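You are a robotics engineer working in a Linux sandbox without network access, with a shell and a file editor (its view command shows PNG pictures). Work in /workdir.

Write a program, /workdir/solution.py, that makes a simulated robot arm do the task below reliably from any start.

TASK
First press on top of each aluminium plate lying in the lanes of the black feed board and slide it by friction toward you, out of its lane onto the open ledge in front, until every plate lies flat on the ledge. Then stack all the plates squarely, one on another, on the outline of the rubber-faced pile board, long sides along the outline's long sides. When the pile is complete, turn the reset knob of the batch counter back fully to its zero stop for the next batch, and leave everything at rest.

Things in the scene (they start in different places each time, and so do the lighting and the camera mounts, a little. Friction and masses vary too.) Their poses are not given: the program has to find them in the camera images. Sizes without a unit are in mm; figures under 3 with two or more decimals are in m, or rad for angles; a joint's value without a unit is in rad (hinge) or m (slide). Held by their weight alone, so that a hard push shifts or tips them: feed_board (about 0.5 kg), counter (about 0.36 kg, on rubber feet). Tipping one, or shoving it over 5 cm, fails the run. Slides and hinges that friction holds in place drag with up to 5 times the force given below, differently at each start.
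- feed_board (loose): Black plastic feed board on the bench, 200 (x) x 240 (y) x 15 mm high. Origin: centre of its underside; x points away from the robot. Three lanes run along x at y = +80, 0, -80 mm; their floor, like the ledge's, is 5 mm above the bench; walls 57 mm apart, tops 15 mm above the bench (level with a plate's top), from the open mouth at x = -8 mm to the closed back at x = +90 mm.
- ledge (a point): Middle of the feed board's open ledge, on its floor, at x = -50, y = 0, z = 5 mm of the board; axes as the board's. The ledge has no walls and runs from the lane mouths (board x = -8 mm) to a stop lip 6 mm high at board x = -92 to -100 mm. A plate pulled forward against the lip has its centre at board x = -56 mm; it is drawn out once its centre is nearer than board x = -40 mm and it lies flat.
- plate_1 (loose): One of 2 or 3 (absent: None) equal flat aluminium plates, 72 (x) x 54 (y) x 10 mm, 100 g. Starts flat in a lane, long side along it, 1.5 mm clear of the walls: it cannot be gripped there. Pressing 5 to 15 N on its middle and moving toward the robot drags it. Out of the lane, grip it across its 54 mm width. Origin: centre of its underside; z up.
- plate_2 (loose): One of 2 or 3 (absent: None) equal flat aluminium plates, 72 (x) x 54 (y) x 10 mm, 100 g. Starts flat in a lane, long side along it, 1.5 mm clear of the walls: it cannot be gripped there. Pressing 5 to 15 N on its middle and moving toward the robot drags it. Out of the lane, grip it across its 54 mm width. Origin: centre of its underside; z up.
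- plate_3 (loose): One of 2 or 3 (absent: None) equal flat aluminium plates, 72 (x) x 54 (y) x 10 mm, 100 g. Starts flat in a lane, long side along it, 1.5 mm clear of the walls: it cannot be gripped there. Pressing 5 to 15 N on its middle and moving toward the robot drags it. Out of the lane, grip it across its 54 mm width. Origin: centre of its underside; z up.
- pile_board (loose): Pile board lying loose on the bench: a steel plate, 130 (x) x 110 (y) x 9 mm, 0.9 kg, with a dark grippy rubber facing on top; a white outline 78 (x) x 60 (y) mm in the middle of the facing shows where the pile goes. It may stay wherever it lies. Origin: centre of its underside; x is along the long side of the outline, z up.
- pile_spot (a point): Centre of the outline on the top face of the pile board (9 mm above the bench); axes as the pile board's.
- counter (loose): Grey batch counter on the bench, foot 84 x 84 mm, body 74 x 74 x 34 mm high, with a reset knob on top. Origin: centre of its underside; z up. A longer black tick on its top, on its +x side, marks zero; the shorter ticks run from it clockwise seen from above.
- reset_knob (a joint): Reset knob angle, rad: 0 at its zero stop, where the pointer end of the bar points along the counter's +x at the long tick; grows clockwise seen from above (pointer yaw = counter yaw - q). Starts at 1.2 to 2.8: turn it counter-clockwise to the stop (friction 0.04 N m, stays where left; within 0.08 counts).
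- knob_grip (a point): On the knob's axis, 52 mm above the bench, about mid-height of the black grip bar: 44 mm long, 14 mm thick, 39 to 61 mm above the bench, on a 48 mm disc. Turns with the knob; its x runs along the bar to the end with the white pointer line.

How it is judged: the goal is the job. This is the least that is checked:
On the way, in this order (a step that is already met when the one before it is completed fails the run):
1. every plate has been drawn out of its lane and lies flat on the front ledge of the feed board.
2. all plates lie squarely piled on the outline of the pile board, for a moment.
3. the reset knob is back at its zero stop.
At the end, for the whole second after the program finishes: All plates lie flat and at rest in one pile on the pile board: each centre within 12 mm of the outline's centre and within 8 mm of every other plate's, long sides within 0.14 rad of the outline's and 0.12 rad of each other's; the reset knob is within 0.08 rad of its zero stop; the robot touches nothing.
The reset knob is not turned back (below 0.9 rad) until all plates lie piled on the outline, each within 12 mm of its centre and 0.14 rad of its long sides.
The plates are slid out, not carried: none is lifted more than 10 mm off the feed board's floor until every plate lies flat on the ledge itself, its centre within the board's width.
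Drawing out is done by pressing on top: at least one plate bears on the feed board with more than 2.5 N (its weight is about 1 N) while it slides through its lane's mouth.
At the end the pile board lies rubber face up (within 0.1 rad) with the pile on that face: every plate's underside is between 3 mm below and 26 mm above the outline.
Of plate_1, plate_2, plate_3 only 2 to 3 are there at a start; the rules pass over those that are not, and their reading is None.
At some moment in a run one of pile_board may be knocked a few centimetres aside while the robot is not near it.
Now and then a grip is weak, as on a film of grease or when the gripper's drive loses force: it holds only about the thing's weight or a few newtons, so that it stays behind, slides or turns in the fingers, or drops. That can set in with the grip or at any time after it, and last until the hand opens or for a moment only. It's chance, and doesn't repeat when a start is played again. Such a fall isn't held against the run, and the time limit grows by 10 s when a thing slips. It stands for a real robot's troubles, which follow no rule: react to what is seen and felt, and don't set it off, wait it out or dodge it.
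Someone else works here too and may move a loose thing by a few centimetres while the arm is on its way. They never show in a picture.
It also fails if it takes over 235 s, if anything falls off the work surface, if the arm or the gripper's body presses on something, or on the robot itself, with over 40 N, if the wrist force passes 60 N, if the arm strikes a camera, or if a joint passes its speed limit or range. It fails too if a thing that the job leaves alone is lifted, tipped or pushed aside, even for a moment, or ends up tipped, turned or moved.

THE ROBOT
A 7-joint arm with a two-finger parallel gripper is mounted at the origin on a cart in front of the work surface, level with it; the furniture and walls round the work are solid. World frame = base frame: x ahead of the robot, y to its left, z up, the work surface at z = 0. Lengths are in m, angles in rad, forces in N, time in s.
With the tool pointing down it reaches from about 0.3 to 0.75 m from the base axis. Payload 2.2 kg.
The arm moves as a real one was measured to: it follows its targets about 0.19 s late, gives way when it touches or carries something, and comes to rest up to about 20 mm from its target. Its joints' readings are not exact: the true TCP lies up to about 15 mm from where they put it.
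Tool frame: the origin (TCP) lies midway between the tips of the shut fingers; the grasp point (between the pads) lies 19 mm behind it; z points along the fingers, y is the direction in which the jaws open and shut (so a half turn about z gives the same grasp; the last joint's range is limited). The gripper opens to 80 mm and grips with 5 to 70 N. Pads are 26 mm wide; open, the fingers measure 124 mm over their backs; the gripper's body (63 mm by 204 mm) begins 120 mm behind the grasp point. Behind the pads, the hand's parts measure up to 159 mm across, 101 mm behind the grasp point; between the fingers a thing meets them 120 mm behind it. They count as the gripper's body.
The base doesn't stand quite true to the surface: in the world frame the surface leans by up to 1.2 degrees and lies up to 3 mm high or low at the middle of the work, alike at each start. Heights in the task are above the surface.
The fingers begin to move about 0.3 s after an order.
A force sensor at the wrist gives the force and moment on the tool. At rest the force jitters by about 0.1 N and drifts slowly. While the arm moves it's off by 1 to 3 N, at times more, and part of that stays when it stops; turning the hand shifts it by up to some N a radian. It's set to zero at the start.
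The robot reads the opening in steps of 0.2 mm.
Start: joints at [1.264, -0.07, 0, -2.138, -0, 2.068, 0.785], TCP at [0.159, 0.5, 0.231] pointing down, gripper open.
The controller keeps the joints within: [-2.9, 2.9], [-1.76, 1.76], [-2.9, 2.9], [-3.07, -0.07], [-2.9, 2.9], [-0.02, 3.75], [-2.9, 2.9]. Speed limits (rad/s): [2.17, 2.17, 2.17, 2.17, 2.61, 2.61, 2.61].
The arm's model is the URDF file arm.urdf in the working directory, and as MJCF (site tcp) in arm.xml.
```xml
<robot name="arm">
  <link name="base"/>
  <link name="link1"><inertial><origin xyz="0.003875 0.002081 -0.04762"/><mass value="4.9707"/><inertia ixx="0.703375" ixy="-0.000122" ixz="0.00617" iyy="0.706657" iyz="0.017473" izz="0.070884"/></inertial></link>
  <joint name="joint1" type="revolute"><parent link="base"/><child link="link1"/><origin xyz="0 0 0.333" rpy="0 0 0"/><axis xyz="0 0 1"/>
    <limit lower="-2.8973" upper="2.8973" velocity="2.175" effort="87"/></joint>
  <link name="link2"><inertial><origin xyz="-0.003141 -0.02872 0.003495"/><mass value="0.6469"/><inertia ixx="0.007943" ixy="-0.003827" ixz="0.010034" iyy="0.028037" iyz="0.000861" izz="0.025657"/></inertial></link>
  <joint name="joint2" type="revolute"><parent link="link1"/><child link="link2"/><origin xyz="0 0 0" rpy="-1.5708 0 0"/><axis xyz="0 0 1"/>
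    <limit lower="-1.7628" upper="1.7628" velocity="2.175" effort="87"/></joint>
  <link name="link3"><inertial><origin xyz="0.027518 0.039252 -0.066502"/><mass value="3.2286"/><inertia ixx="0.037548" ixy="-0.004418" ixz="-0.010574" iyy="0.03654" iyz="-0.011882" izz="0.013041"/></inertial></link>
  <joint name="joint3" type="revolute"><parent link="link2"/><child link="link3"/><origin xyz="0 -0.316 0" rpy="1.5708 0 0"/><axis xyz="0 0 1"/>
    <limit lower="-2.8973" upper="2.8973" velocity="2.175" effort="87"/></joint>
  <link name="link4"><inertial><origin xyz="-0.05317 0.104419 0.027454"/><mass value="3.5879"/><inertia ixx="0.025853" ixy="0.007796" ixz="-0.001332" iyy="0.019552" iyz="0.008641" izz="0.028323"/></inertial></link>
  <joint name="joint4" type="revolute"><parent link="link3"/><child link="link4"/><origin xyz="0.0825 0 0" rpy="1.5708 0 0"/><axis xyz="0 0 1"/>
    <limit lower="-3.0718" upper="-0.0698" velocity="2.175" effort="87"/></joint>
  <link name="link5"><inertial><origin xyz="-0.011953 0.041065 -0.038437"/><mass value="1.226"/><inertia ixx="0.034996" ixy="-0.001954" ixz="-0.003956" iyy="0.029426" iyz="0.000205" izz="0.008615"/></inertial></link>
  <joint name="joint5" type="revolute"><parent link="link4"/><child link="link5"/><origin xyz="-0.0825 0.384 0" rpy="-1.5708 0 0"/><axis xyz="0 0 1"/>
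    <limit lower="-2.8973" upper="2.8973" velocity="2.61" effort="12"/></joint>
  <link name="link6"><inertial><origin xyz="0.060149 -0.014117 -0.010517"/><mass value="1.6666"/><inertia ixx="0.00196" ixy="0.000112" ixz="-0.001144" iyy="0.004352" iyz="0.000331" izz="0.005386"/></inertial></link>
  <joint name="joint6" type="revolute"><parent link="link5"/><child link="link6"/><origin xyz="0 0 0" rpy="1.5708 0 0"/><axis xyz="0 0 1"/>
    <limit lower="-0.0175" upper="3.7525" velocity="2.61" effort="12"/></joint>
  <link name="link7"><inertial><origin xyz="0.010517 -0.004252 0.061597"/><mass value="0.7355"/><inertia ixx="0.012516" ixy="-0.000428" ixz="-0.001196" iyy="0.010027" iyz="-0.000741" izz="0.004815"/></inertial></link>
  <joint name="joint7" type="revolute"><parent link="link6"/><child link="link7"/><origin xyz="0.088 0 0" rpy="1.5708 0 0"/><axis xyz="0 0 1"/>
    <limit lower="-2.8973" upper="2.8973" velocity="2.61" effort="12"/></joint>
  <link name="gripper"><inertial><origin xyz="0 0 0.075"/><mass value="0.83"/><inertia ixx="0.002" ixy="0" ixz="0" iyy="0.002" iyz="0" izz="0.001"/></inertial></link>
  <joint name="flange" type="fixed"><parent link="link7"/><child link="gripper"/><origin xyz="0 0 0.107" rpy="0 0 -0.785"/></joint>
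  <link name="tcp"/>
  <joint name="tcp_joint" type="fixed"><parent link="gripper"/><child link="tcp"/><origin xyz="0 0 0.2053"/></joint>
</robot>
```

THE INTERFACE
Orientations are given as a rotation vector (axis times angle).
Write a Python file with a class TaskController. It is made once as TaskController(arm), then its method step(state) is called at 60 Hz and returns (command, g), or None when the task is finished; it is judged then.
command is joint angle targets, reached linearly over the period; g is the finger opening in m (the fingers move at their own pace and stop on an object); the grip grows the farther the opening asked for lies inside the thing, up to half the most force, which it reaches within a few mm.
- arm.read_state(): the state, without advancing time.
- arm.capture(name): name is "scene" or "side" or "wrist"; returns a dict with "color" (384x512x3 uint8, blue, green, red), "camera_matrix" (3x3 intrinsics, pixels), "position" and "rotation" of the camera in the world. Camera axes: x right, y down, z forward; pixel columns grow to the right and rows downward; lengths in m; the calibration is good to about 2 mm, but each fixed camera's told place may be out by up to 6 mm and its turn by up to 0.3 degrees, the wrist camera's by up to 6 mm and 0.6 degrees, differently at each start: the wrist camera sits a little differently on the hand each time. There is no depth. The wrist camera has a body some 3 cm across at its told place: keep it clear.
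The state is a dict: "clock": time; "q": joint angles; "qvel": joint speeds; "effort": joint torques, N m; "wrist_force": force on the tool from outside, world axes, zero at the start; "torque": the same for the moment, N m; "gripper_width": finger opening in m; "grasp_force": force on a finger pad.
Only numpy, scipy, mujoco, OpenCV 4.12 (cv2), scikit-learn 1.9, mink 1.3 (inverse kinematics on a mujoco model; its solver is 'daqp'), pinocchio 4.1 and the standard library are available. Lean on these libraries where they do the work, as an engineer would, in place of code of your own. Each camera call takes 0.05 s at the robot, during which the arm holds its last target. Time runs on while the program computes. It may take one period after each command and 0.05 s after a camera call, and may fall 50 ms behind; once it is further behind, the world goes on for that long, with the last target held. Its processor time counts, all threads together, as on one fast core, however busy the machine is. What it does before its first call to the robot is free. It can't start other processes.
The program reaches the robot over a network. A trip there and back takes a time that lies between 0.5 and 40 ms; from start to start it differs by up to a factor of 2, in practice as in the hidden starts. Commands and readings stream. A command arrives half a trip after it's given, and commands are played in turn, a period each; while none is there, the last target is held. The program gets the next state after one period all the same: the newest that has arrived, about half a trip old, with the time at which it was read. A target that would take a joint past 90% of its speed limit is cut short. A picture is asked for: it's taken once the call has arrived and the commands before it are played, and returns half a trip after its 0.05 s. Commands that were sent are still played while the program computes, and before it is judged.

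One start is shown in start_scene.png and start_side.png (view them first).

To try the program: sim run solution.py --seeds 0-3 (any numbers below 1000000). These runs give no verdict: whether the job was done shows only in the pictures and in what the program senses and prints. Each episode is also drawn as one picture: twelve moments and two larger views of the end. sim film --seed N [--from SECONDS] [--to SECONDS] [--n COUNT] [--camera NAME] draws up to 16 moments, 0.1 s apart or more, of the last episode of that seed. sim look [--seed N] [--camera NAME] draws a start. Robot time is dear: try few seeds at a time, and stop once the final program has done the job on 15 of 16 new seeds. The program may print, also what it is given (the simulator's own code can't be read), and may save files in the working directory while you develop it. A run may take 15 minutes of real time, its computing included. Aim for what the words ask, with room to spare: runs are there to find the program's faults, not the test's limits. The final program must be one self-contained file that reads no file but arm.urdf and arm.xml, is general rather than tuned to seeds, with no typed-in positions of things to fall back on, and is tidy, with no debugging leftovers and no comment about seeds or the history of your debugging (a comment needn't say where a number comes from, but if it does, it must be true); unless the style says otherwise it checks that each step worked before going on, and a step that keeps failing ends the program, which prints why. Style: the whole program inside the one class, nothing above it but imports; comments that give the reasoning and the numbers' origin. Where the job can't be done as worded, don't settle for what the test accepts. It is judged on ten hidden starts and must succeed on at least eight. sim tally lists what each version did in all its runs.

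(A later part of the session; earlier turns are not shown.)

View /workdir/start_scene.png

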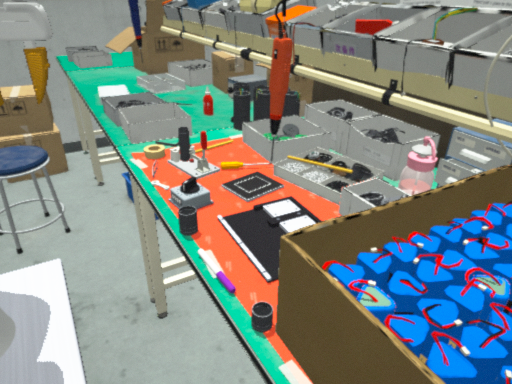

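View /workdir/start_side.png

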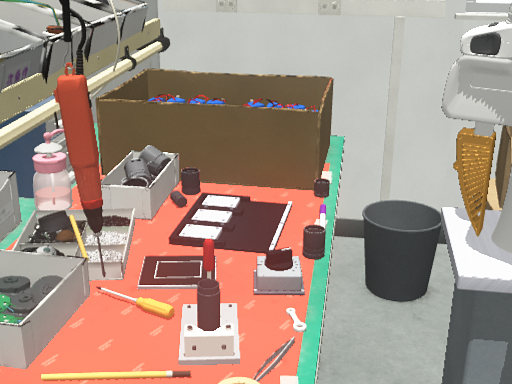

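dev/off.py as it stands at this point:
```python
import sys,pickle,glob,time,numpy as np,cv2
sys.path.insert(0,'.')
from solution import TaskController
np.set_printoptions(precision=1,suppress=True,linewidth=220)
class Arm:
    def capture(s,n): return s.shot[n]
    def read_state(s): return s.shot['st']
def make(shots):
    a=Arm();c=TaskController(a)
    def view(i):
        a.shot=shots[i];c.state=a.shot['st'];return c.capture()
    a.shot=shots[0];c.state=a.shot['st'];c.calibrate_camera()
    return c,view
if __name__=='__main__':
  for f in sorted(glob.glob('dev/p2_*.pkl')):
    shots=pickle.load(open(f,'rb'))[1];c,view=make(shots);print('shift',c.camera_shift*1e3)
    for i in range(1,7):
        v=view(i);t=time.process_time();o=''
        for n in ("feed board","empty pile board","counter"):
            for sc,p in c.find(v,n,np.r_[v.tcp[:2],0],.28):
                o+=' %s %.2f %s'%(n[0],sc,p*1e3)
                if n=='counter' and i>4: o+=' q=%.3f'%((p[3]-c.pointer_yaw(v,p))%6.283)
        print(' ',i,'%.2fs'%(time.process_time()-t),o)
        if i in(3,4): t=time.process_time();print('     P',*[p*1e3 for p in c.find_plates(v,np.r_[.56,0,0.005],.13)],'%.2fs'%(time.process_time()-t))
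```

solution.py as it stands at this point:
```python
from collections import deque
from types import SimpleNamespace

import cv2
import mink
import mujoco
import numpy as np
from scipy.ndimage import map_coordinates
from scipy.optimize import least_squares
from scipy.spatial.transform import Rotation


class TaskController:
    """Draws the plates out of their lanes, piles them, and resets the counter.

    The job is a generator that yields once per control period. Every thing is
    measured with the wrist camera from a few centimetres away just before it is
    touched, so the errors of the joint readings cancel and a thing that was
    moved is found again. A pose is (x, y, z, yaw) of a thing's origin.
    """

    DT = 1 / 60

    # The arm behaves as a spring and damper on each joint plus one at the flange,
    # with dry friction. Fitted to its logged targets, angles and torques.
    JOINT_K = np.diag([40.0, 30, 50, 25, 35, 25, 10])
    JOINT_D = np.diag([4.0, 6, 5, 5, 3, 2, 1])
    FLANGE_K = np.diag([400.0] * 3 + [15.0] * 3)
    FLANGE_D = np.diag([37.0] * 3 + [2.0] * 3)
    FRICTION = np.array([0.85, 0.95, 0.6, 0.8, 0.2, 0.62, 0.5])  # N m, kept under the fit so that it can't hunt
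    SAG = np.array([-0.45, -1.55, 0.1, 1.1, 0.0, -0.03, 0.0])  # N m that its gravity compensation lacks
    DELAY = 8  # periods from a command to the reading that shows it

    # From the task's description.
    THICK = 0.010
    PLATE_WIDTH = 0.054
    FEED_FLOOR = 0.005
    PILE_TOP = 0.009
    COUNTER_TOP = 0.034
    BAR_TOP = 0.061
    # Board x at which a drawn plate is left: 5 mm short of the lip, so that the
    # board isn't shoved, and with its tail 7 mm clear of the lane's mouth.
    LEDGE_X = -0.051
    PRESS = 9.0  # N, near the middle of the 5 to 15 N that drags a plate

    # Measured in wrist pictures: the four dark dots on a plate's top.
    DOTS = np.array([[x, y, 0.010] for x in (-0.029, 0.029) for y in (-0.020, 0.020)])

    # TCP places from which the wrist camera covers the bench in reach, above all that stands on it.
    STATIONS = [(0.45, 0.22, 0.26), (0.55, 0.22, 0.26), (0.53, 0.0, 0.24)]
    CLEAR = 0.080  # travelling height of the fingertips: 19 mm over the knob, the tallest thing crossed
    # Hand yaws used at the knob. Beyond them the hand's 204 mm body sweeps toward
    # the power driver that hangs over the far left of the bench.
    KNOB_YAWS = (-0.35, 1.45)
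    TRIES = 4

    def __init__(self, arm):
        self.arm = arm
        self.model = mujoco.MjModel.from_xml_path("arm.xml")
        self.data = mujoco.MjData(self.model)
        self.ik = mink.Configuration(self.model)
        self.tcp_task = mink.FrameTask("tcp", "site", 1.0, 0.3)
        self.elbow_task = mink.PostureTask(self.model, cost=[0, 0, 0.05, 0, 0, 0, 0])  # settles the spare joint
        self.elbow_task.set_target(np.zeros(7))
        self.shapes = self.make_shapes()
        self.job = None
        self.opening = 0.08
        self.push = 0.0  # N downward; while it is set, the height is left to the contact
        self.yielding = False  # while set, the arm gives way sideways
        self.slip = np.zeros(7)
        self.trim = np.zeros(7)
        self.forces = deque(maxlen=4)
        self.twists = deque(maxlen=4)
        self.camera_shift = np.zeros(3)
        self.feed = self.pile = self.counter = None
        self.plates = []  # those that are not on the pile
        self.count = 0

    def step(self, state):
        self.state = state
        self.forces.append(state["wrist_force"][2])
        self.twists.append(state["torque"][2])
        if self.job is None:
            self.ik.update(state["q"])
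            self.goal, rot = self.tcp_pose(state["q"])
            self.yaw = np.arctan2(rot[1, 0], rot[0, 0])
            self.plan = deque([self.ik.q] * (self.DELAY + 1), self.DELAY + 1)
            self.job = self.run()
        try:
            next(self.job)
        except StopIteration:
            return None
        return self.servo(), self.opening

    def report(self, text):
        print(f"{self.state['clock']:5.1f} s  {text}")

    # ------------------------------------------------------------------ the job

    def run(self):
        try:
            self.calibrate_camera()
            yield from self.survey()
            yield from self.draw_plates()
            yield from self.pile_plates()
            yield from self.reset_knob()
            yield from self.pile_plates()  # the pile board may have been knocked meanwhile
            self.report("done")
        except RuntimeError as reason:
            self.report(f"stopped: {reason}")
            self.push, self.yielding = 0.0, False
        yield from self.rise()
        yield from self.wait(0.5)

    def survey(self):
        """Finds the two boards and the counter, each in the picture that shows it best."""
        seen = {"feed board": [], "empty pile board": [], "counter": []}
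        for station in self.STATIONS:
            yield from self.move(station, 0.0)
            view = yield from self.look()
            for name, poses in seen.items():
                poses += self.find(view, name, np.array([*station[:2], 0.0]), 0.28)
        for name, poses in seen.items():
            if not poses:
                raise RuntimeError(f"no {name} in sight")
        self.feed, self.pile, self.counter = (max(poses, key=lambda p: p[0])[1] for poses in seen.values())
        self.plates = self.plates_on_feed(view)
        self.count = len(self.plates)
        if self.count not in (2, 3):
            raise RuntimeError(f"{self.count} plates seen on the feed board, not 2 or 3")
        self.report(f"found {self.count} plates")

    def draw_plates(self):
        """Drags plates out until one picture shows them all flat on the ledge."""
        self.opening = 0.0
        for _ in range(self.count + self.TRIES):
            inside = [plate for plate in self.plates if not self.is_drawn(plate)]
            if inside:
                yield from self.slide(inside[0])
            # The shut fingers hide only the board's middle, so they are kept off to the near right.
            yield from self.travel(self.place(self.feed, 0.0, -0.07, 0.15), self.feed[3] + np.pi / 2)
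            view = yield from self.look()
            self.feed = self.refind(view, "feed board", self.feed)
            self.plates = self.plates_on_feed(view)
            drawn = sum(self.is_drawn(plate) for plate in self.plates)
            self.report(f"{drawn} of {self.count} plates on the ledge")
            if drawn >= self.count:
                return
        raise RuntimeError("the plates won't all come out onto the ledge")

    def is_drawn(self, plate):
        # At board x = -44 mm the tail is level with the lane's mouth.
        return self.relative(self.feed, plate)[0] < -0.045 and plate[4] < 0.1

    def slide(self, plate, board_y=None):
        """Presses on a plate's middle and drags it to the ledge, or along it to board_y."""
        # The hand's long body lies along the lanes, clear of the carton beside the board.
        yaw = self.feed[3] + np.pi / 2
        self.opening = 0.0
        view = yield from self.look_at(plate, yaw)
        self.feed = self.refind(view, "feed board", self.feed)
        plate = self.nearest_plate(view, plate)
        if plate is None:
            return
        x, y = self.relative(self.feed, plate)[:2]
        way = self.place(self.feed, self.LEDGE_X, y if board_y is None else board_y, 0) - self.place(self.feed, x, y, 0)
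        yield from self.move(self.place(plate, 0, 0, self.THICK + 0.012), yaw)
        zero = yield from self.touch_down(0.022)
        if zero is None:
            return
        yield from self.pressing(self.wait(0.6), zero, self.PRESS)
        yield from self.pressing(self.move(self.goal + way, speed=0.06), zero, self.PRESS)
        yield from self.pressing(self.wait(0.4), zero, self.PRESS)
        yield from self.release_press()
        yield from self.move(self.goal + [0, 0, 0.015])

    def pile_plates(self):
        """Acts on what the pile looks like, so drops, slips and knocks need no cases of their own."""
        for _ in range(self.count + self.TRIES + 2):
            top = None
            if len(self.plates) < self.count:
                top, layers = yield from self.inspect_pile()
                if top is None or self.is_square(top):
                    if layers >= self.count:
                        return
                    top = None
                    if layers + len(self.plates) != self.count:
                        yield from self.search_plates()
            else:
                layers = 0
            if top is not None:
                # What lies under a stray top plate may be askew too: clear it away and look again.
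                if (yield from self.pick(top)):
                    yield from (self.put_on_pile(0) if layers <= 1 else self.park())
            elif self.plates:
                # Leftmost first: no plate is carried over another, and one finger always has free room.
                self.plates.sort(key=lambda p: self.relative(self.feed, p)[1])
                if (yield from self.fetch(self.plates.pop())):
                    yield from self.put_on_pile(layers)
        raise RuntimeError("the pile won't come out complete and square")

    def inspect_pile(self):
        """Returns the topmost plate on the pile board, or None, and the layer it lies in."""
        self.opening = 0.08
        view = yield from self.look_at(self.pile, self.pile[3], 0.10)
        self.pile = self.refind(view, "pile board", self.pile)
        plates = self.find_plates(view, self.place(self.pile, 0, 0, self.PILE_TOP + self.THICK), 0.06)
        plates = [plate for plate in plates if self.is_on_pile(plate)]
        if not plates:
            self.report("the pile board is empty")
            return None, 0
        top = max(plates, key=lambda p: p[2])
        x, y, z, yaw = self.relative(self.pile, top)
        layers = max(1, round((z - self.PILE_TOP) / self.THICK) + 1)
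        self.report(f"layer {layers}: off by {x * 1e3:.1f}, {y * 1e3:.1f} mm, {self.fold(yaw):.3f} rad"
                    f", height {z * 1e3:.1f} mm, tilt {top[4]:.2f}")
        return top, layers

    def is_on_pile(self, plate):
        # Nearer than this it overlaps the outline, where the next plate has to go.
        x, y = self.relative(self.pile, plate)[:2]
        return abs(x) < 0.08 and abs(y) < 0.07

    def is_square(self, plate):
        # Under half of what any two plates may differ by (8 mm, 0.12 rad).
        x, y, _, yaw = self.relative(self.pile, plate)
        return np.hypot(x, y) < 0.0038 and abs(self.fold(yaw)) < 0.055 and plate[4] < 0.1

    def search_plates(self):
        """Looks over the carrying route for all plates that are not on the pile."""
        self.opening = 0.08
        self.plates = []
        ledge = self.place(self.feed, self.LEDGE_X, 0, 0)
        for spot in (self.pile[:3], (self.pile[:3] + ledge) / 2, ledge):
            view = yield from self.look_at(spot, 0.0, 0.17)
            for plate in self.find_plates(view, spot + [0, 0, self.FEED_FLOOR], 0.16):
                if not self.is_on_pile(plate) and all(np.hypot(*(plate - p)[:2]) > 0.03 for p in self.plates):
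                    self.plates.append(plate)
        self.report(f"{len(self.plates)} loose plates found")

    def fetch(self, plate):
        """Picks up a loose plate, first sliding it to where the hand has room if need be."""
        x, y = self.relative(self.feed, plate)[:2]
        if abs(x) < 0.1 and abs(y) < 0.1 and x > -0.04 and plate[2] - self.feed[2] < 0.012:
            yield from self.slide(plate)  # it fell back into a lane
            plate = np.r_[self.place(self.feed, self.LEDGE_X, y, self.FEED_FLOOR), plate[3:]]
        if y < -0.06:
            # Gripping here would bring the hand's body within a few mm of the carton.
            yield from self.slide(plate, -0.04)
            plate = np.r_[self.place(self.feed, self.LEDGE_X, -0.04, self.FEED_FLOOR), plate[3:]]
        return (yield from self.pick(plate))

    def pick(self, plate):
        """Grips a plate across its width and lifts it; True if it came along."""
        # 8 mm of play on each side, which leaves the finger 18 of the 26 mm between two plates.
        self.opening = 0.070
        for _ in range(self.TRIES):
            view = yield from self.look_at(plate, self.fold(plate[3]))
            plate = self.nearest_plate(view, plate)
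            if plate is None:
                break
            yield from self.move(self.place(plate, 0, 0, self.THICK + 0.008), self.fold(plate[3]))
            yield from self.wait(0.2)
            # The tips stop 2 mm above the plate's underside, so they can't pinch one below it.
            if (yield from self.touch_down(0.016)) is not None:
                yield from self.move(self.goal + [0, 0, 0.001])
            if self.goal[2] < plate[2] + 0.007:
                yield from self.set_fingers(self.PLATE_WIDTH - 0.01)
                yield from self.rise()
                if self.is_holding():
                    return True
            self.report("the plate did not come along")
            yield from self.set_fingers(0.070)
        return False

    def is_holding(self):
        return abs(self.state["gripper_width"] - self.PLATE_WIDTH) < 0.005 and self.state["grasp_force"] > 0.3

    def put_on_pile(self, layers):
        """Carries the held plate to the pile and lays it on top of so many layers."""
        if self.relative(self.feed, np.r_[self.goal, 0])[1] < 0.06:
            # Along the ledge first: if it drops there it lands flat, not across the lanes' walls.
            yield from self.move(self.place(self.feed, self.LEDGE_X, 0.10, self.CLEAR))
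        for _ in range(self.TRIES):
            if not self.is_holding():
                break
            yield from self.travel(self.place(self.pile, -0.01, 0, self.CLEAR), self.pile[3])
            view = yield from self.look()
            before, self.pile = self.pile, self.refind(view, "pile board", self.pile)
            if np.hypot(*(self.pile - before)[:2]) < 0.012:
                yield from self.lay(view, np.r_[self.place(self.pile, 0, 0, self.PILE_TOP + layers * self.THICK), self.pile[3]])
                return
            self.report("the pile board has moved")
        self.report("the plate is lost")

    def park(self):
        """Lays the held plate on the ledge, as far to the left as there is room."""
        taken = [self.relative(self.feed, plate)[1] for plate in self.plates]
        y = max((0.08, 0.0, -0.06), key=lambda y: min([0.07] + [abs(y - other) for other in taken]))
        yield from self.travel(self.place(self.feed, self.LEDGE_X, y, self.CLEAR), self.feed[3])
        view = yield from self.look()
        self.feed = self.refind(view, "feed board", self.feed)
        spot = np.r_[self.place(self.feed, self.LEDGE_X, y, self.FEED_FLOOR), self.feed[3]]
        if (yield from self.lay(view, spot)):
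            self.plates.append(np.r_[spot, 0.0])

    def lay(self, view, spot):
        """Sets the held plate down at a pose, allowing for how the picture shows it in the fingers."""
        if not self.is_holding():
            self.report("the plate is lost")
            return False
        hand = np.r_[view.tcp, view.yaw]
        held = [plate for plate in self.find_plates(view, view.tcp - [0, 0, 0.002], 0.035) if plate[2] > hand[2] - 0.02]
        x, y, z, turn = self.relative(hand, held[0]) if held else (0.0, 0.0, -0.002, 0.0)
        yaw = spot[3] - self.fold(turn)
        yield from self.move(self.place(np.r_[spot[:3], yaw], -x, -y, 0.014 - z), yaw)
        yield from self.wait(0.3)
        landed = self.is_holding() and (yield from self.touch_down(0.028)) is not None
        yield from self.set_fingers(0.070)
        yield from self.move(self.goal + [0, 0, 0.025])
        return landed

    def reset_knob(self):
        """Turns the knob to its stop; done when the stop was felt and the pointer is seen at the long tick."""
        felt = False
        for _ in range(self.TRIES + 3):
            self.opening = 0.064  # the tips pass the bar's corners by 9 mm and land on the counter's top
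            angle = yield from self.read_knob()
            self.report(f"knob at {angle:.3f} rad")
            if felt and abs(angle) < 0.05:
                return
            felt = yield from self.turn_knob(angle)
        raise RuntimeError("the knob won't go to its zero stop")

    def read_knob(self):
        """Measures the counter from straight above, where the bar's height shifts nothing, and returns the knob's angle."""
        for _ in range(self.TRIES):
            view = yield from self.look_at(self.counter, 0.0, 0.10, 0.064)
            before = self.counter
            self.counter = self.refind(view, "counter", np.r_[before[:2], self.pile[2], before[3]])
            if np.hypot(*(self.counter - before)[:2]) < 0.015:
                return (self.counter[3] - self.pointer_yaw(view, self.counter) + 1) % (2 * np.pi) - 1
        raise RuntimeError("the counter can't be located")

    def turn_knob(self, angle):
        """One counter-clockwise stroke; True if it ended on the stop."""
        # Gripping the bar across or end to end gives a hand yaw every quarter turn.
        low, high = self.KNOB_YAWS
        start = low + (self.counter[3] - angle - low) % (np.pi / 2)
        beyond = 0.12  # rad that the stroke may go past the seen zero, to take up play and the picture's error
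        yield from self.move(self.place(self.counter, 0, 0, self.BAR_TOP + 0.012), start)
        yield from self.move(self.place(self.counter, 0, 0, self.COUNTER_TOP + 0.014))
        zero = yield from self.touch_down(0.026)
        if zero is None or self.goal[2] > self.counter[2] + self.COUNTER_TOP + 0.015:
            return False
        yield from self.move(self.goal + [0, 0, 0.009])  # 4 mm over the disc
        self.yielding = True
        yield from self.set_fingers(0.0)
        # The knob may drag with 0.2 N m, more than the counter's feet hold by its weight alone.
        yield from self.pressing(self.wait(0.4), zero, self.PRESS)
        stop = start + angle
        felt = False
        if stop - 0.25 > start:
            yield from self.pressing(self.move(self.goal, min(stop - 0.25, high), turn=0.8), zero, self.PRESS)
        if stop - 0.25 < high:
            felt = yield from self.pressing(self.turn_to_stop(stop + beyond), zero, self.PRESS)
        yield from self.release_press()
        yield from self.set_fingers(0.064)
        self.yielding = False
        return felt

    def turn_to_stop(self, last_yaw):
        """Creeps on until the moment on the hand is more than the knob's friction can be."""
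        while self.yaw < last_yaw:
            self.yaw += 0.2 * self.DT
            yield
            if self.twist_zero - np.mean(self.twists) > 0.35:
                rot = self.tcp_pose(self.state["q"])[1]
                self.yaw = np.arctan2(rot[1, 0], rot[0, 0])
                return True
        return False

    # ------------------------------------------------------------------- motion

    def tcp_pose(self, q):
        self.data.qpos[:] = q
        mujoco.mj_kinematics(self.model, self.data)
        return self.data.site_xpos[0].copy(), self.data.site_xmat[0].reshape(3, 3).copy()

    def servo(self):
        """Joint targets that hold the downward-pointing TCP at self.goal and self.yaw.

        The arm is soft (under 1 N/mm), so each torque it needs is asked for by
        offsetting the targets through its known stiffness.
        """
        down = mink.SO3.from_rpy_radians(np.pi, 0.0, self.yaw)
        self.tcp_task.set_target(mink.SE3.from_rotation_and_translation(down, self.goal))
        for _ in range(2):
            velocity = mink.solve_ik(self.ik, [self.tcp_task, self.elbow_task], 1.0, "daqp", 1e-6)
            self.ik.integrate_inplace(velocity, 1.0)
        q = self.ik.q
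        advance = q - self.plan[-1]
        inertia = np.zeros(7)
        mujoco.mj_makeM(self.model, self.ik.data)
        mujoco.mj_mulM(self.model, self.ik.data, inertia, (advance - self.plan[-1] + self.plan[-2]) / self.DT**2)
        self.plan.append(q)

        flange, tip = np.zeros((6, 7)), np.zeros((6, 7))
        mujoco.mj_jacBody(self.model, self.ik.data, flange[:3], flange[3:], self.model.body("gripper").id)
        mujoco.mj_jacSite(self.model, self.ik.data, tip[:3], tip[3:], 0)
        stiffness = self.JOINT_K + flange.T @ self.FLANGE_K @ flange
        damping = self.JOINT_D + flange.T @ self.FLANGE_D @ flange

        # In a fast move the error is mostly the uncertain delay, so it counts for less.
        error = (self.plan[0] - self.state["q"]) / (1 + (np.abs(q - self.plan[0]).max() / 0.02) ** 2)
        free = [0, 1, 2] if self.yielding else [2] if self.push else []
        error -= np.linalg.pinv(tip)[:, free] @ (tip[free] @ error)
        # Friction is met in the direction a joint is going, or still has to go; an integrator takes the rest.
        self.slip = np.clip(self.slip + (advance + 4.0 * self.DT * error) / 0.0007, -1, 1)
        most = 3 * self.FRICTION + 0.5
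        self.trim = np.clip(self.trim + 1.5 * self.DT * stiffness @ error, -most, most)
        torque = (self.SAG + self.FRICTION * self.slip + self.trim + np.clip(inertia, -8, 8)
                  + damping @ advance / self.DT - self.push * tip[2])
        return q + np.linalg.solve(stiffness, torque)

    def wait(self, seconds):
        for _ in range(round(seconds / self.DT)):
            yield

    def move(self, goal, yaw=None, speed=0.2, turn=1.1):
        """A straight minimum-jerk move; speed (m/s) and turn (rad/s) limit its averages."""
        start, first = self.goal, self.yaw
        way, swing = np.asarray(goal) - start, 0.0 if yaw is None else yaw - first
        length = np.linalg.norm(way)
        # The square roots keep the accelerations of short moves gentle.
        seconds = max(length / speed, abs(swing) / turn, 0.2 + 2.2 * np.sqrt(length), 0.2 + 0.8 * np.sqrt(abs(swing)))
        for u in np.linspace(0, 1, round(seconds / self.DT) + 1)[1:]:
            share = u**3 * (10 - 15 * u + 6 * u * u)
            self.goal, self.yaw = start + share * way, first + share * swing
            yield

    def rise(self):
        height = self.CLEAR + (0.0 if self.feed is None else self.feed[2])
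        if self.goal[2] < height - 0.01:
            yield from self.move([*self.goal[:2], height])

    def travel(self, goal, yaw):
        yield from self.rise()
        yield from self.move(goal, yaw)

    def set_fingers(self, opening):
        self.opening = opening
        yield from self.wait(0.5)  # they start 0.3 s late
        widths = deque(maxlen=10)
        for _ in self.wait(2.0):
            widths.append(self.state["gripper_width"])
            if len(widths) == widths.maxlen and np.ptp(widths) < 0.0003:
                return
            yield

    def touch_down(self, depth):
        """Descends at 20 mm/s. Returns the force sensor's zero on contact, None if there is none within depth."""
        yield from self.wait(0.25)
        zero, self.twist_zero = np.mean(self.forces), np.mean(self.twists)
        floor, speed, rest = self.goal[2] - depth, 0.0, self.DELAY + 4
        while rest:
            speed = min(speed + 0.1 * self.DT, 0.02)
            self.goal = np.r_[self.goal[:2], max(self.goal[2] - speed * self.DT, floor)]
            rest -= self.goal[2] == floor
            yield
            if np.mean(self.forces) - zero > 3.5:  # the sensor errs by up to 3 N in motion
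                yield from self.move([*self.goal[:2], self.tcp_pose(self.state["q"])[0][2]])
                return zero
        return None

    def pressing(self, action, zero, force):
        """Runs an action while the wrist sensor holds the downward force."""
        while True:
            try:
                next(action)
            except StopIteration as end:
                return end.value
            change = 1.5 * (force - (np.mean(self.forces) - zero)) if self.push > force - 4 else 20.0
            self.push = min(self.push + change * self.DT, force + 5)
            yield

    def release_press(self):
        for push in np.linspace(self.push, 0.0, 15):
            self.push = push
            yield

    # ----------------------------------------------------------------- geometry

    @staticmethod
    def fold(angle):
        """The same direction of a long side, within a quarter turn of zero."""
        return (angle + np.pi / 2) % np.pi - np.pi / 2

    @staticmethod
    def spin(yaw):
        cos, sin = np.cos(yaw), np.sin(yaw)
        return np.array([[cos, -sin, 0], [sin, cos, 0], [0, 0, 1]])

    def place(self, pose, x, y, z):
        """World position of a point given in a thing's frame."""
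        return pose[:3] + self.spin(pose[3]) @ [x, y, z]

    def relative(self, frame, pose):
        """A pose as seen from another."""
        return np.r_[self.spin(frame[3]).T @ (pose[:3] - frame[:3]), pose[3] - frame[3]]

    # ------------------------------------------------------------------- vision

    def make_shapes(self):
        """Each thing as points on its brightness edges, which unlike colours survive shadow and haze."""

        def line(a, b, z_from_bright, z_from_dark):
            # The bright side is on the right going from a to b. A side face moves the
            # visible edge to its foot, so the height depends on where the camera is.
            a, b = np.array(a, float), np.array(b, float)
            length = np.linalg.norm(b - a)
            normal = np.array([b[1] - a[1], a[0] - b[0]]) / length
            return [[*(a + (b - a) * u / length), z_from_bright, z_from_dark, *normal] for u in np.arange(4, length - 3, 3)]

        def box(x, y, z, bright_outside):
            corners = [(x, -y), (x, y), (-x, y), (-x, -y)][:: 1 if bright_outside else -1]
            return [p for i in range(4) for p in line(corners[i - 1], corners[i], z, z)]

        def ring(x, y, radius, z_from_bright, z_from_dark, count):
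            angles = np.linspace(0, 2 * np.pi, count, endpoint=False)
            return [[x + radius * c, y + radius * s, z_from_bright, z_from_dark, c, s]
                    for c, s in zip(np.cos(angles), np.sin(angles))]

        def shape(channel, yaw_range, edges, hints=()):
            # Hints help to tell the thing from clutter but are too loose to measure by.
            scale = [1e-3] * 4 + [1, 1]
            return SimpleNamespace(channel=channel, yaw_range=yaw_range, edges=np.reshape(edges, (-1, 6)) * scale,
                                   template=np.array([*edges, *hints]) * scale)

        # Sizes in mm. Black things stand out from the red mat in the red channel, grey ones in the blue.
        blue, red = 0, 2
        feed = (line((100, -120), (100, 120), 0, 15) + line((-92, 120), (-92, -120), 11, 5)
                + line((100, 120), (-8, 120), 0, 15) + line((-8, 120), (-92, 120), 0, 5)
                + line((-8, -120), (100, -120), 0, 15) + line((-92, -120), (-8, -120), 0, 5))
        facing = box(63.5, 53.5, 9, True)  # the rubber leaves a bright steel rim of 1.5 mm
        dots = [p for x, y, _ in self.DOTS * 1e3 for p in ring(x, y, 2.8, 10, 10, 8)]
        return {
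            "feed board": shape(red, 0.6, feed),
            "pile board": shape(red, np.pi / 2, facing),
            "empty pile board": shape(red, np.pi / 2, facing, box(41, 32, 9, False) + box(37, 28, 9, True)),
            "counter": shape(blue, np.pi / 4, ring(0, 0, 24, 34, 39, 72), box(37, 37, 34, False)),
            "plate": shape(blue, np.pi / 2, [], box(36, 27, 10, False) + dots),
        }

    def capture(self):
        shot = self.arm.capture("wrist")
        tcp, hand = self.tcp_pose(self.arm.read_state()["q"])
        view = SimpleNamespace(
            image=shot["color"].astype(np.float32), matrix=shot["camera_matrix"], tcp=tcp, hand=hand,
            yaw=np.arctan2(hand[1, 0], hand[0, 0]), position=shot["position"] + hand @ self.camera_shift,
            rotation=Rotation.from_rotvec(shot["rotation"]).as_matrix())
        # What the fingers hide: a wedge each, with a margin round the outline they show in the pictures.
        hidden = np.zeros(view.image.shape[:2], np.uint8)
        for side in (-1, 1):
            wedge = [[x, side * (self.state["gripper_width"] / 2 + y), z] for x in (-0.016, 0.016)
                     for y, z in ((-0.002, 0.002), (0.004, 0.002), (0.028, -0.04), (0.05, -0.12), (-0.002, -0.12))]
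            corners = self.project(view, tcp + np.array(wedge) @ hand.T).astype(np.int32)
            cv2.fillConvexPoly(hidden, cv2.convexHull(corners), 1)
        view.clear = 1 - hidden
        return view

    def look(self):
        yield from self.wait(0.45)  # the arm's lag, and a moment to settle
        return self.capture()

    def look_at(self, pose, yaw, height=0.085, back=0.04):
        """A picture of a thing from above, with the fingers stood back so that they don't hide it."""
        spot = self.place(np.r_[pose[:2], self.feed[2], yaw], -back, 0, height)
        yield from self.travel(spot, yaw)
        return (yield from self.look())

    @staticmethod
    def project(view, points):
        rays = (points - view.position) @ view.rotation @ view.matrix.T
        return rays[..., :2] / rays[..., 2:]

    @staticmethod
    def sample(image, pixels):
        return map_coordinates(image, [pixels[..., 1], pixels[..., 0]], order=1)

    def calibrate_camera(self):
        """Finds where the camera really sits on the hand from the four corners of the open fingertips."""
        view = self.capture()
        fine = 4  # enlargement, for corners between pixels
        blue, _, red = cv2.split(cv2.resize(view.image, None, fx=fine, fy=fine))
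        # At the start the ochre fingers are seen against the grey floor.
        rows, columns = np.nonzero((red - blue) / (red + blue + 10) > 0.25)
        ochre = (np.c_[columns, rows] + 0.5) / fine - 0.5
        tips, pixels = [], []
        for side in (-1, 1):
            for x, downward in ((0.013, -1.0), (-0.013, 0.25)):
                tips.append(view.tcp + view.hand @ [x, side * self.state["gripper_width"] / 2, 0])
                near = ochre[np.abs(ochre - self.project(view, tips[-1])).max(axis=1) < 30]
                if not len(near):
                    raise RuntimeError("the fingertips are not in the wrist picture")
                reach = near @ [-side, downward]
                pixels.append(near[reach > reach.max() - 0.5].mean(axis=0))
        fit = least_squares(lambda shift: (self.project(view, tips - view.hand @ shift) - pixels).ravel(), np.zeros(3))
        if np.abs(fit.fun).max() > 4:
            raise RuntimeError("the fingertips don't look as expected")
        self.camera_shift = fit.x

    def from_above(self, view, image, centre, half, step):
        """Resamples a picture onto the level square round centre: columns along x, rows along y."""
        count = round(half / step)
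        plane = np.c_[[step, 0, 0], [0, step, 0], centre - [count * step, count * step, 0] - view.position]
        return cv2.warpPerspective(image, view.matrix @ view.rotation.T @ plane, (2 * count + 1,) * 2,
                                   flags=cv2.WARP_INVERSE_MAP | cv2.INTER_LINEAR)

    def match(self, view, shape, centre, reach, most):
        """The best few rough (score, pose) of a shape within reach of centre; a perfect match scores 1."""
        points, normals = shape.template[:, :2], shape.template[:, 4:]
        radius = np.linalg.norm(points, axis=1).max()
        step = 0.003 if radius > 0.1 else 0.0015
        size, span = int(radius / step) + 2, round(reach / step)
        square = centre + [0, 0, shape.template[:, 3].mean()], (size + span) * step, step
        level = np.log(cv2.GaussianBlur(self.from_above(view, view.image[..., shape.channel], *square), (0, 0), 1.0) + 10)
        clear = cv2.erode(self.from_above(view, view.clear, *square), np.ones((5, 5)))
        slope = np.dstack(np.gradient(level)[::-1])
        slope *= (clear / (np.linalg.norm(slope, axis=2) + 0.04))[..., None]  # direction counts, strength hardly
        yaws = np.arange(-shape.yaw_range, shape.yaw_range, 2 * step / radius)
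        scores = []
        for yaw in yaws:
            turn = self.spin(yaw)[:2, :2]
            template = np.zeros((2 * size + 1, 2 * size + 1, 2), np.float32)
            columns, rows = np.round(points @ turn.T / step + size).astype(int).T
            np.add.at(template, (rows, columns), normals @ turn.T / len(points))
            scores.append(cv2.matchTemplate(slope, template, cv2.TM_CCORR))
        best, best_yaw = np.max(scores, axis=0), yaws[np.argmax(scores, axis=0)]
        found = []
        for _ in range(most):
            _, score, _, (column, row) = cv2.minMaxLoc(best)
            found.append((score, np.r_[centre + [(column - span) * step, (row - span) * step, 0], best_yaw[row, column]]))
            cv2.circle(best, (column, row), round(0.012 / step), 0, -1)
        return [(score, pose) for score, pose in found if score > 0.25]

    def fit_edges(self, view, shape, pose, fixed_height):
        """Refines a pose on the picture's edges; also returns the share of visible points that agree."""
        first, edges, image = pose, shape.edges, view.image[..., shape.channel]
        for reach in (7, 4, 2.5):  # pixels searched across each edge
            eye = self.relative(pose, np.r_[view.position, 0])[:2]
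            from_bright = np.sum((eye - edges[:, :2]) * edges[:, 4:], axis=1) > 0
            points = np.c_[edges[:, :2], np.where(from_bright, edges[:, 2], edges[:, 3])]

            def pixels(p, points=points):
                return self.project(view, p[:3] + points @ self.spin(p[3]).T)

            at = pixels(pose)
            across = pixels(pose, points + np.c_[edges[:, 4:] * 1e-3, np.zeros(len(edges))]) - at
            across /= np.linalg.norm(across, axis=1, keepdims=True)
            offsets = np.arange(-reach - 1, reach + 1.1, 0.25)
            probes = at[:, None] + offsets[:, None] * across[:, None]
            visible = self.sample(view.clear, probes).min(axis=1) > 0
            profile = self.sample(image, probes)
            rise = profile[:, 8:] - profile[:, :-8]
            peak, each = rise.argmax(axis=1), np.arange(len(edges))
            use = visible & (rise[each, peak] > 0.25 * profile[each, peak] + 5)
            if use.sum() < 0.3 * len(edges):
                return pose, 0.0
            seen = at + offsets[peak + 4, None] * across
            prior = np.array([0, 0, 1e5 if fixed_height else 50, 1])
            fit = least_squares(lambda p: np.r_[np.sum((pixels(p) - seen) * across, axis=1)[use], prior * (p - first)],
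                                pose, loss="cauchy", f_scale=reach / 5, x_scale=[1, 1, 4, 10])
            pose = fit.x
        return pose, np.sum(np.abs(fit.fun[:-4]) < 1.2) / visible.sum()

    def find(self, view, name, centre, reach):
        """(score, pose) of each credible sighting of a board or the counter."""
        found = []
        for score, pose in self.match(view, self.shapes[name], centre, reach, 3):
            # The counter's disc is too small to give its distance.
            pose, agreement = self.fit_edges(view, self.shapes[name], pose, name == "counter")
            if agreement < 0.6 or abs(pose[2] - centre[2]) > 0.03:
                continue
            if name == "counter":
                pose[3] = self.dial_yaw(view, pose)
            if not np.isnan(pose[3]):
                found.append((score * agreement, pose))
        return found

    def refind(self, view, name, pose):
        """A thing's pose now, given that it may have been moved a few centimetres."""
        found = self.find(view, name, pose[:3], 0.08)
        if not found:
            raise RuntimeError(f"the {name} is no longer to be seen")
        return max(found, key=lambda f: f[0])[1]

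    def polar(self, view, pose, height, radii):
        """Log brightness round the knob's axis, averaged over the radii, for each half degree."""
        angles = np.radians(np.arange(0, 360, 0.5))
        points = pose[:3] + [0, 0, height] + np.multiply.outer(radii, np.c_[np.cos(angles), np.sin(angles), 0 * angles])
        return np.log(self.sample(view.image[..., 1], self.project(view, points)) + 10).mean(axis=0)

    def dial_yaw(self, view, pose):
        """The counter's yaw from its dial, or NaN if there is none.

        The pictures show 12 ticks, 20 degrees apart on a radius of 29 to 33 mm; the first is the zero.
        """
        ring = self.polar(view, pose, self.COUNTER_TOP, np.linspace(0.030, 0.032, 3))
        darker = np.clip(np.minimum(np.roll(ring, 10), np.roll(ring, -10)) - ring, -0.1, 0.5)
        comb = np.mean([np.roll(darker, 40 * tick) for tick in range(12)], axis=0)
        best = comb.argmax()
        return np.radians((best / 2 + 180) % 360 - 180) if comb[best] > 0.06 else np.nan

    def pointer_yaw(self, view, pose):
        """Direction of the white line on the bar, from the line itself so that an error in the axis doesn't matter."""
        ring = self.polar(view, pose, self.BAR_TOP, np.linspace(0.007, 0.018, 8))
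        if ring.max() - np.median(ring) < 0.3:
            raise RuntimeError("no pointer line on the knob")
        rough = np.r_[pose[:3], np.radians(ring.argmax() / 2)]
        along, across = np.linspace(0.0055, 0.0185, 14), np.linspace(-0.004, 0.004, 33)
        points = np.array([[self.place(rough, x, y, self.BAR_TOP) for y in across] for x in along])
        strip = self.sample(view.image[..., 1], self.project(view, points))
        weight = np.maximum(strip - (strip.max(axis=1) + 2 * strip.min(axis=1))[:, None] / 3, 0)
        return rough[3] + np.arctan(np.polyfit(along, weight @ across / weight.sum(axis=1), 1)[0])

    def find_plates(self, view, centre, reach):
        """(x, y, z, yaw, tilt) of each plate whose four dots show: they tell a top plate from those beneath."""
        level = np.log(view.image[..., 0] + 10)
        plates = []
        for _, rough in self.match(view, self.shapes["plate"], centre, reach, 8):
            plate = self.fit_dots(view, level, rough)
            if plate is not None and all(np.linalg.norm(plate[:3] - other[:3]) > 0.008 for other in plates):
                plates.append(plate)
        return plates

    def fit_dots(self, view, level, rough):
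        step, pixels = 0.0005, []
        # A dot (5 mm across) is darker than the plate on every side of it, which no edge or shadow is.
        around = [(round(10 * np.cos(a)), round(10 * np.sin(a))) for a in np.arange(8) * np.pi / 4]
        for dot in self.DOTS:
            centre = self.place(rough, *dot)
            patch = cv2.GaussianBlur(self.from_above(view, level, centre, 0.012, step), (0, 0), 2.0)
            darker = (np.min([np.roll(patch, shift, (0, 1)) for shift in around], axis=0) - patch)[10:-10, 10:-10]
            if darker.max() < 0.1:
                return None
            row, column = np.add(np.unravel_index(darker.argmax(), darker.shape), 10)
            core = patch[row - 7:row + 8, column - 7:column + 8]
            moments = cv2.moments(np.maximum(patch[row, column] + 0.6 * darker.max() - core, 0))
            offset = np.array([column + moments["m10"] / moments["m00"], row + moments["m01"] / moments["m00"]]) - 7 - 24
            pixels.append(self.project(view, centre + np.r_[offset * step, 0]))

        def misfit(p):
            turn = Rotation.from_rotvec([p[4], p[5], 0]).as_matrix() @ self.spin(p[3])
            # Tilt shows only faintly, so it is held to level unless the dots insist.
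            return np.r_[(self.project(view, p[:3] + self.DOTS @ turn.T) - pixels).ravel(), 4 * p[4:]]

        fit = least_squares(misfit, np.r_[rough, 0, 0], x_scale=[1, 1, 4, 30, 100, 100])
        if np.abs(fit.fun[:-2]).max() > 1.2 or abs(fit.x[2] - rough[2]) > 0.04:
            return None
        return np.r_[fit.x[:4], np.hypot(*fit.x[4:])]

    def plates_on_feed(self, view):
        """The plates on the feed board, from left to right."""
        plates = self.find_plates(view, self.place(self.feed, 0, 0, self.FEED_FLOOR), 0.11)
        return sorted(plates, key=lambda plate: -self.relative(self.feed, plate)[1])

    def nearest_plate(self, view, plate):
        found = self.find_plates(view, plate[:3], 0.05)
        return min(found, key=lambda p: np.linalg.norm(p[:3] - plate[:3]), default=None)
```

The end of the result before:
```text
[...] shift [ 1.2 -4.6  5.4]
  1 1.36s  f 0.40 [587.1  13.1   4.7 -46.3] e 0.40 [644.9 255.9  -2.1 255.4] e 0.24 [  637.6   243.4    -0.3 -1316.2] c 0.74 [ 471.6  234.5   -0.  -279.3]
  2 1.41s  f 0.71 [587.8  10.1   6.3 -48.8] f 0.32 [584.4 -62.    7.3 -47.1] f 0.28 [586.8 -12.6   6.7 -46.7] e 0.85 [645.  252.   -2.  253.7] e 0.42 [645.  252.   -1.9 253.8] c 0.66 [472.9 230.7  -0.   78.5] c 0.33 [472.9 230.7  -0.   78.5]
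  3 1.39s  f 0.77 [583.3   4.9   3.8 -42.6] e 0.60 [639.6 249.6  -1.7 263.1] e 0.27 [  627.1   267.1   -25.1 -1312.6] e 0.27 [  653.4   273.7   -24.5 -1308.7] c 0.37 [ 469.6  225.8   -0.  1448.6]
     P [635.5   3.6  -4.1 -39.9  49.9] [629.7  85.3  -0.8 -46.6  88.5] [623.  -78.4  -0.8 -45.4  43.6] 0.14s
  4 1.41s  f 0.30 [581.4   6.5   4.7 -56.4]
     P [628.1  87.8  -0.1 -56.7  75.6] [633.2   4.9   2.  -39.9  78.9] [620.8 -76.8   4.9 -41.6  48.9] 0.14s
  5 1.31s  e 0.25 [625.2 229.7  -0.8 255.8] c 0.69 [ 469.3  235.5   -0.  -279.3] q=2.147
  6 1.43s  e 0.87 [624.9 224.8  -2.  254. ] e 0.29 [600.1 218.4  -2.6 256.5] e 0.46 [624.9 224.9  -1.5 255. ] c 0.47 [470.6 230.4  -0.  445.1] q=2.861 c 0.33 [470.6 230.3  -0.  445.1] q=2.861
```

```bash
cd /workdir; python - <<'E'
s=open('solution.py').read()
s=s.replace("for x in (-0.029, 0.029) for y in (-0.020, 0.020)","for x in (-0.028, 0.028) for y in (-0.019, 0.019)")
s=s.replace("box(63.5, 53.5, 9, True)  # the rubber leaves a bright steel rim of 1.5 mm","box(62.5, 52.5, 9, True)  # the pictures show a bright steel rim round the rubber")
a=s.index("            row, column = np.add(np.unravel_index(darker");b=s.index("        def misfit(p):")
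s=s[:a]+"""            row, column = np.unravel_index(darker.argmax(), darker.shape)
            centre = centre + [(column - 14) * step, (row - 14) * step, 0]
            # Its exact middle is where the rim brightens outward all round; capping
            # each ray's say keeps the edge of a shadow from pulling it aside.
            tries = centre + grid[:, None]
            inner, outer = (self.sample(level, self.project(view, tries + radius * rays)) for radius in (0.0019, 0.0031))
            score = np.sqrt(np.clip(outer - inner, 0, 0.5)).mean(axis=1)
            weight = np.maximum(score - 0.95 * score.max(), 0)
            pixels.append(self.project(view, centre + weight @ grid / weight.sum()))

"""+s[b:]
s=s.replace("""        for dot in self.DOTS:
            centre""","""        rays = np.array([self.spin(a)[:, 0] for a in np.arange(16) * np.pi / 8])
        grid = np.array([[x, y, 0] for x in range(-8, 9) for y in range(-8, 9)]) * 0.0002
        for dot in self.DOTS:
            centre""")
s=s.replace("""        best = comb.argmax()
""","""        # The comb fits nearly as well one tick on; the square body's own yaw rules that out.
        comb[np.abs(self.fold(2 * (np.radians(np.arange(720) / 2) - pose[3]))) > 2 * 0.13] = 0
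        best = comb.argmax()
""")
s=s.replace("comb[np.abs(self.fold(2 * (np.radians(np.arange(720) / 2) - pose[3]))) > 2 * 0.13] = 0","comb[np.cos(4 * (np.radians(np.arange(720) / 2) - pose[3])) < np.cos(4 * 0.14)] = 0")
s=s.replace("prior = np.array([0, 0, 1e5 if fixed_height else 50, 1])","prior = np.array([0, 0, 1e4, 1e3] if disc else [0, 0, 50, 1])").replace("pose, fixed_height)","pose, disc)")
s=s.replace("# The counter's disc is too small to give its distance.","# The counter's disc gives no yaw and is too small to give its distance.")
open('solution.py','w').write(s)
s=open('dev/off.py').read()
s=s.replace("for sc,p in c.find(v,n,np.r_[v.tcp[:2],0],.28):","for sc,p in sorted(c.find(v,n,np.r_[v.tcp[:2],0.002],.28),key=lambda x:-x[0])[:1]:\n                if sc<.35: continue")
open('dev/off.py','w').write(s)
E
OMP_NUM_THREADS=1 python dev/off.py
```

```text
shift [ 1.7 -2.7  7.3]
  1 1.35s  f 0.39 [574.5  -4.4  28.7 -20.1] e 0.49 [ 628.5  248.3    2.7 -172. ] c 0.77 [481.7 243.7   2.   43.6]
  2 1.29s  f 0.58 [573.6 -14.5   4.4 -17.2] e 0.88 [ 630.   243.8    2.9 -172. ] c 0.66 [482.8 239.7   2.   43.6]
  3 1.28s  f 0.79 [568.2 -19.2   4.  -12.2] e 0.86 [ 624.1  238.9    1.8 -160.7] c 0.39 [477.1 234.7   2.   52.4]
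     P [616.7 -19.   12.1  -8.4   5.8] [608.9 -98.9  12.5 -13.8  10.4] 0.14s
  4 1.29s  f 0.54 [567.4 -18.6   4.1  -8.3]
     P [608.2 -98.3  12.   -6.9  33.7] [615.9 -18.3  10.8  -6.6  29.5] 0.13s
  5 1.27s  c 0.71 [480.5 243.8   2.   43.6] q=1.378
  6 1.29s  e 0.88 [ 628.6  285.1    1.5 -167.9]
shift [-3.1 -2.6  0.4]
  1 1.30s  f 0.42 [582.7  10.9   3.2 -44.2] e 0.83 [ 478.2  227.3   -0.1 -105.7]
  2 1.30s  f 0.67 [583.3   8.    4.8 -49. ] e 0.69 [ 478.5  223.7   -4.6 -107.7] c 0.76 [654.8 226.    2.  226.9]
  3 1.27s  f 0.75 [579.5   3.    4.1 -38.9] e 0.48 [474.1 219.9  -4.4 -95.4] c 0.61 [650.4 223.1   2.  235.6]
     P [625.4  81.8   9.7 -51.9  37.7] [621.8   2.2  11.2 -48.4  21.2] [622.4 -78.2  12.5 -37.4  36. ] 0.14s
  4 1.28s 
     P [623.6  83.3   9.2 -51.2  38. ] [620.1   3.4  11.2 -46.8  29. ] [620.7 -76.7  13.  -34.3  35.6] 0.15s
  5 1.25s  e 0.77 [ 476.4  227.6    0.1 -104.8]
  6 1.35s  e 0.48 [ 477.2  223.    -1.6 -103.7] c 0.71 [652.5 225.8   2.  226.9] q=1.556
shift [ 0.1 -1.3 -2. ]
  1 1.31s  f 0.38 [590.   -2.    1.6 -82.9] e 0.39 [645.3 234.2   5.3 243. ] c 0.62 [458.6 250.2   2.    8.7]
  2 1.40s  f 0.71 [590.5  -5.7   4.6 -85.4] e 0.83 [647.  229.7   5.3 241.2] c 0.66 [459.8 245.5   2.   17.5]
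  3 1.34s  f 0.82 [584.4 -10.3   4.9 -79.3] e 0.82 [640.8 225.    2.8 253.8]
     P [638.9  66.2   9.4 -88.4  36.9] [634.4 -13.9  13.2 -84.6  15.8] [623.9 -92.9  13.9 -79.8  39.7] 0.15s
  4 1.38s 
     P [623.1 -92.   13.2 -81.7  33.8] [633.8 -12.7  12.3 -80.2  26.2] [637.8  67.2   9.8 -86.6  34. ] 0.14s
  5 1.32s  c 0.64 [457.1 250.5   2.   17.5] q=2.000
  6 1.41s  e 0.87 [645.5 228.9   3.8 241.9] c 0.38 [458.1 244.7   2.   43.6] q=2.021
shift [1.6 0.3 4.6]
  1 1.38s  f 0.47 [575.7  16.6   3.1 -49. ] e 0.43 [ 642.4  229.7    4.1 -150.7] c 0.78 [472.6 264.3   2.   26.2]
  2 1.42s  f 0.69 [576.4  12.7   4.9 -51. ] e 0.88 [ 644.   225.1    4.7 -148.9] c 0.58 [473.8 259.9   2.   43.6]
  3 1.36s  f 0.75 [570.4   7.7   2.6 -43. ] e 0.86 [ 637.7  220.5    0.6 -140.5] c 0.41 [ 468.1  254.2    2.  1762.8]
     P [618.9  86.4   8.4 -36.9  17.7] [620.    6.4  10.7 -49.7   2.5] [611.1 -73.3  12.1 -44.9  24.9] 0.15s
  4 1.41s  f 0.56 [570.2   8.8   2.9 -40.3]
     P [618.3  87.9   8.2 -38.5  26.3] [619.8   8.    9.9 -50.1  28.5] [610.7 -72.1  11.1 -43.6  39.7] 0.15s
  5 1.35s  c 0.61 [471.5 265.3   2.   26.2] q=2.662
  6 1.43s  e 0.89 [ 642.9  224.6    3.1 -147.4]
shift [ 4.6  2.8 -0. ]
  1 1.39s  e 0.50 [633.  267.5   5.3 195.6] c 0.64 [457.5 262.5   2.  -87.3]
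  2 1.40s  f 0.65 [591.4 -20.2   4.3 -72.1] e 0.88 [634.6 263.2   5.6 193.8] c 0.64 [ 459.3  258.1    2.  1317.7]
  3 1.34s  f 0.88 [585.8 -24.9   4.6 -68.9] e 0.67 [628.7 256.8   6.  201.9]
     P [631.8 -27.3  12.2 -68.5  16.4] [638.4  52.4  10.2 -60.3  21.8] [ 627.9 -107.6   12.3  -61.6   27.2] 0.14s
  4 1.36s 
     P [ 626.7 -106.8   12.7  -57.8   35. ] [636.9  53.   10.2 -61.7  39.1] [630.3 -26.7  12.4 -72.2  28.7] 0.16s
  5 1.34s  c 0.50 [455.7 262.5   2.  -78.5] q=2.176
  6 1.40s  f 0.36 [589.3 -21.6   4.1 -75.5] e 0.89 [632.9 262.1   3.  197. ]
shift [ 6.  -3.4  0.4]
  1 1.37s  f 0.44 [ 556.4   -6.2    5.1 -103.6] e 0.45 [ 642.   244.6    2.4 -134.5] c 0.77 [480.9 245.3   2.   69.8]
  2 1.39s  f 0.60 [ 556.8   -9.9    5.5 -103.8] e 0.88 [ 643.6  240.5    3.4 -134.4] c 0.66 [482.3 241.3   2.   78.5]
  3 1.37s  f 0.78 [552.  -14.5   3.8 -98.9] e 0.79 [ 638.6  236.8   -2.1 -120.9] c 0.37 [  478.    236.1     2.  -1631.9]
     P [ 603.2   61.9    7.9 -105.9   32.4] [603.1 -18.2  11.  -99.2  16.3] [592.2 -98.   12.8 -98.   31.3] 0.15s
  4 1.37s  f 0.55 [550.9 -12.4   4.  -94. ]
     P [602.  -16.1  11.1 -99.1  33.8] [ 602.    64.3    8.7 -104.4   29.7] [591.3 -95.4  13.3 -93.8  41.2] 0.14s
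  5 1.32s  c 0.72 [479.5 246.9   2.   69.8] q=2.483
  6 1.42s  e 0.88 [ 641.9  240.9    2.4 -132.1] c 0.36 [480.5 242.    2.   87.3] q=2.502
shift [3.  0.6 3.4]
  1 1.40s  f 0.52 [563.1  19.1   5.9  72.9] e 0.83 [ 475.   249.6   -1.1 -166.7] c 0.40 [ 636.6  237.2    2.  -183.3]
  2 1.39s  f 0.70 [563.8  15.9   6.9  72.6] e 0.72 [ 475.4  246.2   -4.3 -168.7] c 0.75 [ 636.5  233.6    2.  -192. ]
  3 1.35s  f 0.72 [560.   10.9   2.8  81.1] e 0.52 [ 471.   243.    -6.4 -155.2] c 0.53 [ 632.3  230.2    2.  -174.5]
     P [609.7 -64.4  13.1  77.5  26.7] [602.7  15.5  10.4  73.6  12. ] 0.15s
  4 1.37s  f 0.60 [559.   12.2   3.3  84.5]
     P [601.4  17.2  10.7  74.6  17.4] [608.5 -62.5  13.2  76.   36.8] 0.15s
  5 1.33s  e 0.81 [ 482.4  263.6   -0.1 -164.1]
  6 1.39s  e 0.38 [ 481.6  259.    -6.2 -167.6] c 0.68 [ 634.7  233.8    2.  -192. ] q=1.832
shift [ 1.  -3.7  4.3]
  1 1.36s  f 0.36 [589.3  -7.7  29.6  74.6] e 0.67 [466.2 254.3  -1.2 157.9]
  2 1.39s  f 0.58 [588.8 -17.9   6.1  76. ] e 0.51 [467.2 249.9  -1.5 161.5] c 0.68 [659.2 263.5   2.  261.8]
  3 1.34s  f 0.83 [583.8 -22.8   5.9  80.4] e 0.46 [465.2 230.8  14.7 164.9] c 0.48 [653.5 260.7   2.  261.8]
     P [626.5  61.9   9.1  89.5  28. ] [625.6 -18.5  12.4  70.9   8. ] [631.8 -98.3  14.9  81.4  28.3] 0.15s
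  4 1.36s 
     P [623.9  63.3  10.   91.1  34.9] [623.5 -17.1  12.4  72.8  36.7] [629.8 -96.8  14.6  87.3  40.7] 0.15s
  5 1.31s  e 0.67 [444.8 243.8  -0.9 158.3]
  6 1.36s  e 0.50 [444.  238.5  -7.3 151.3] c 0.65 [656.3 263.2   2.  261.8] q=2.329
shift [-0.6 -0.4  6.7]
  1 1.33s  f 0.49 [560.2  19.1   0.7 -68.5] c 0.73 [461.9 233.8   2.  270.5]
  2 1.40s  f 0.62 [561.1  15.9   2.3 -71.9] e 0.88 [656.1 259.5   3.9 234.9] c 0.57 [462.9 230.    2.  288. ]
  3 1.33s  f 0.75 [556.6  11.3   3.3 -64.7] e 0.58 [650.9 256.5  -1.  240.2]
     P [607.4  88.7   8.7 -77.4  38.8] [607.3   8.5  10.5 -64.4   8.8] [594.3 -70.6  12.8 -66.4  35.6] 0.14s
  4 1.36s  f 0.59 [555.6  11.5   2.9 -61.7]
     P [605.9  89.4   8.4 -72.3  27.4] [593.  -70.3  11.3 -67.3  28.5] [606.2   9.2  10.  -63.9  24.3] 0.15s
  5 1.29s  c 0.62 [460.2 233.3   2.  270.5] q=2.230
  6 1.35s  e 0.84 [659.5 276.9   3.4 131.1] c 0.39 [ 461.3  229.     2.  1701.7] q=5.749
shift [ 1.2 -4.6  5.4]
  1 1.31s  f 0.39 [587.1  13.2   4.8 -46.4] e 0.40 [642.6 255.1   6.1 252.8] c 0.74 [ 471.5  234.3    2.  -270.5]
  2 1.37s  f 0.71 [587.8  10.1   6.3 -48.9] e 0.86 [644.5 251.4   5.2 254.6] c 0.59 [ 473.   230.4    2.  1151.9]
  3 1.32s  f 0.77 [583.3   4.9   3.8 -42.7] e 0.59 [638.9 245.1   5.4 260.6]
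     P [633.7   3.6  12.6 -39.3  22.4] [629.2  83.9   9.3 -50.3  26.5] [621.7 -75.6  15.5 -50.7  13. ] 0.14s
  4 1.37s  e 0.36 [621.5 207.3  29.7 263.7]
     P [626.9  85.7   9.5 -52.   36.1] [631.6   5.4  12.  -37.8  40.6] [619.8 -74.1  13.8 -47.6  36.5] 0.15s
  5 1.26s  c 0.66 [ 469.2  235.     2.  -270.5] q=2.155
  6 1.35s  e 0.86 [625.  224.5   3.4 254.4]
```

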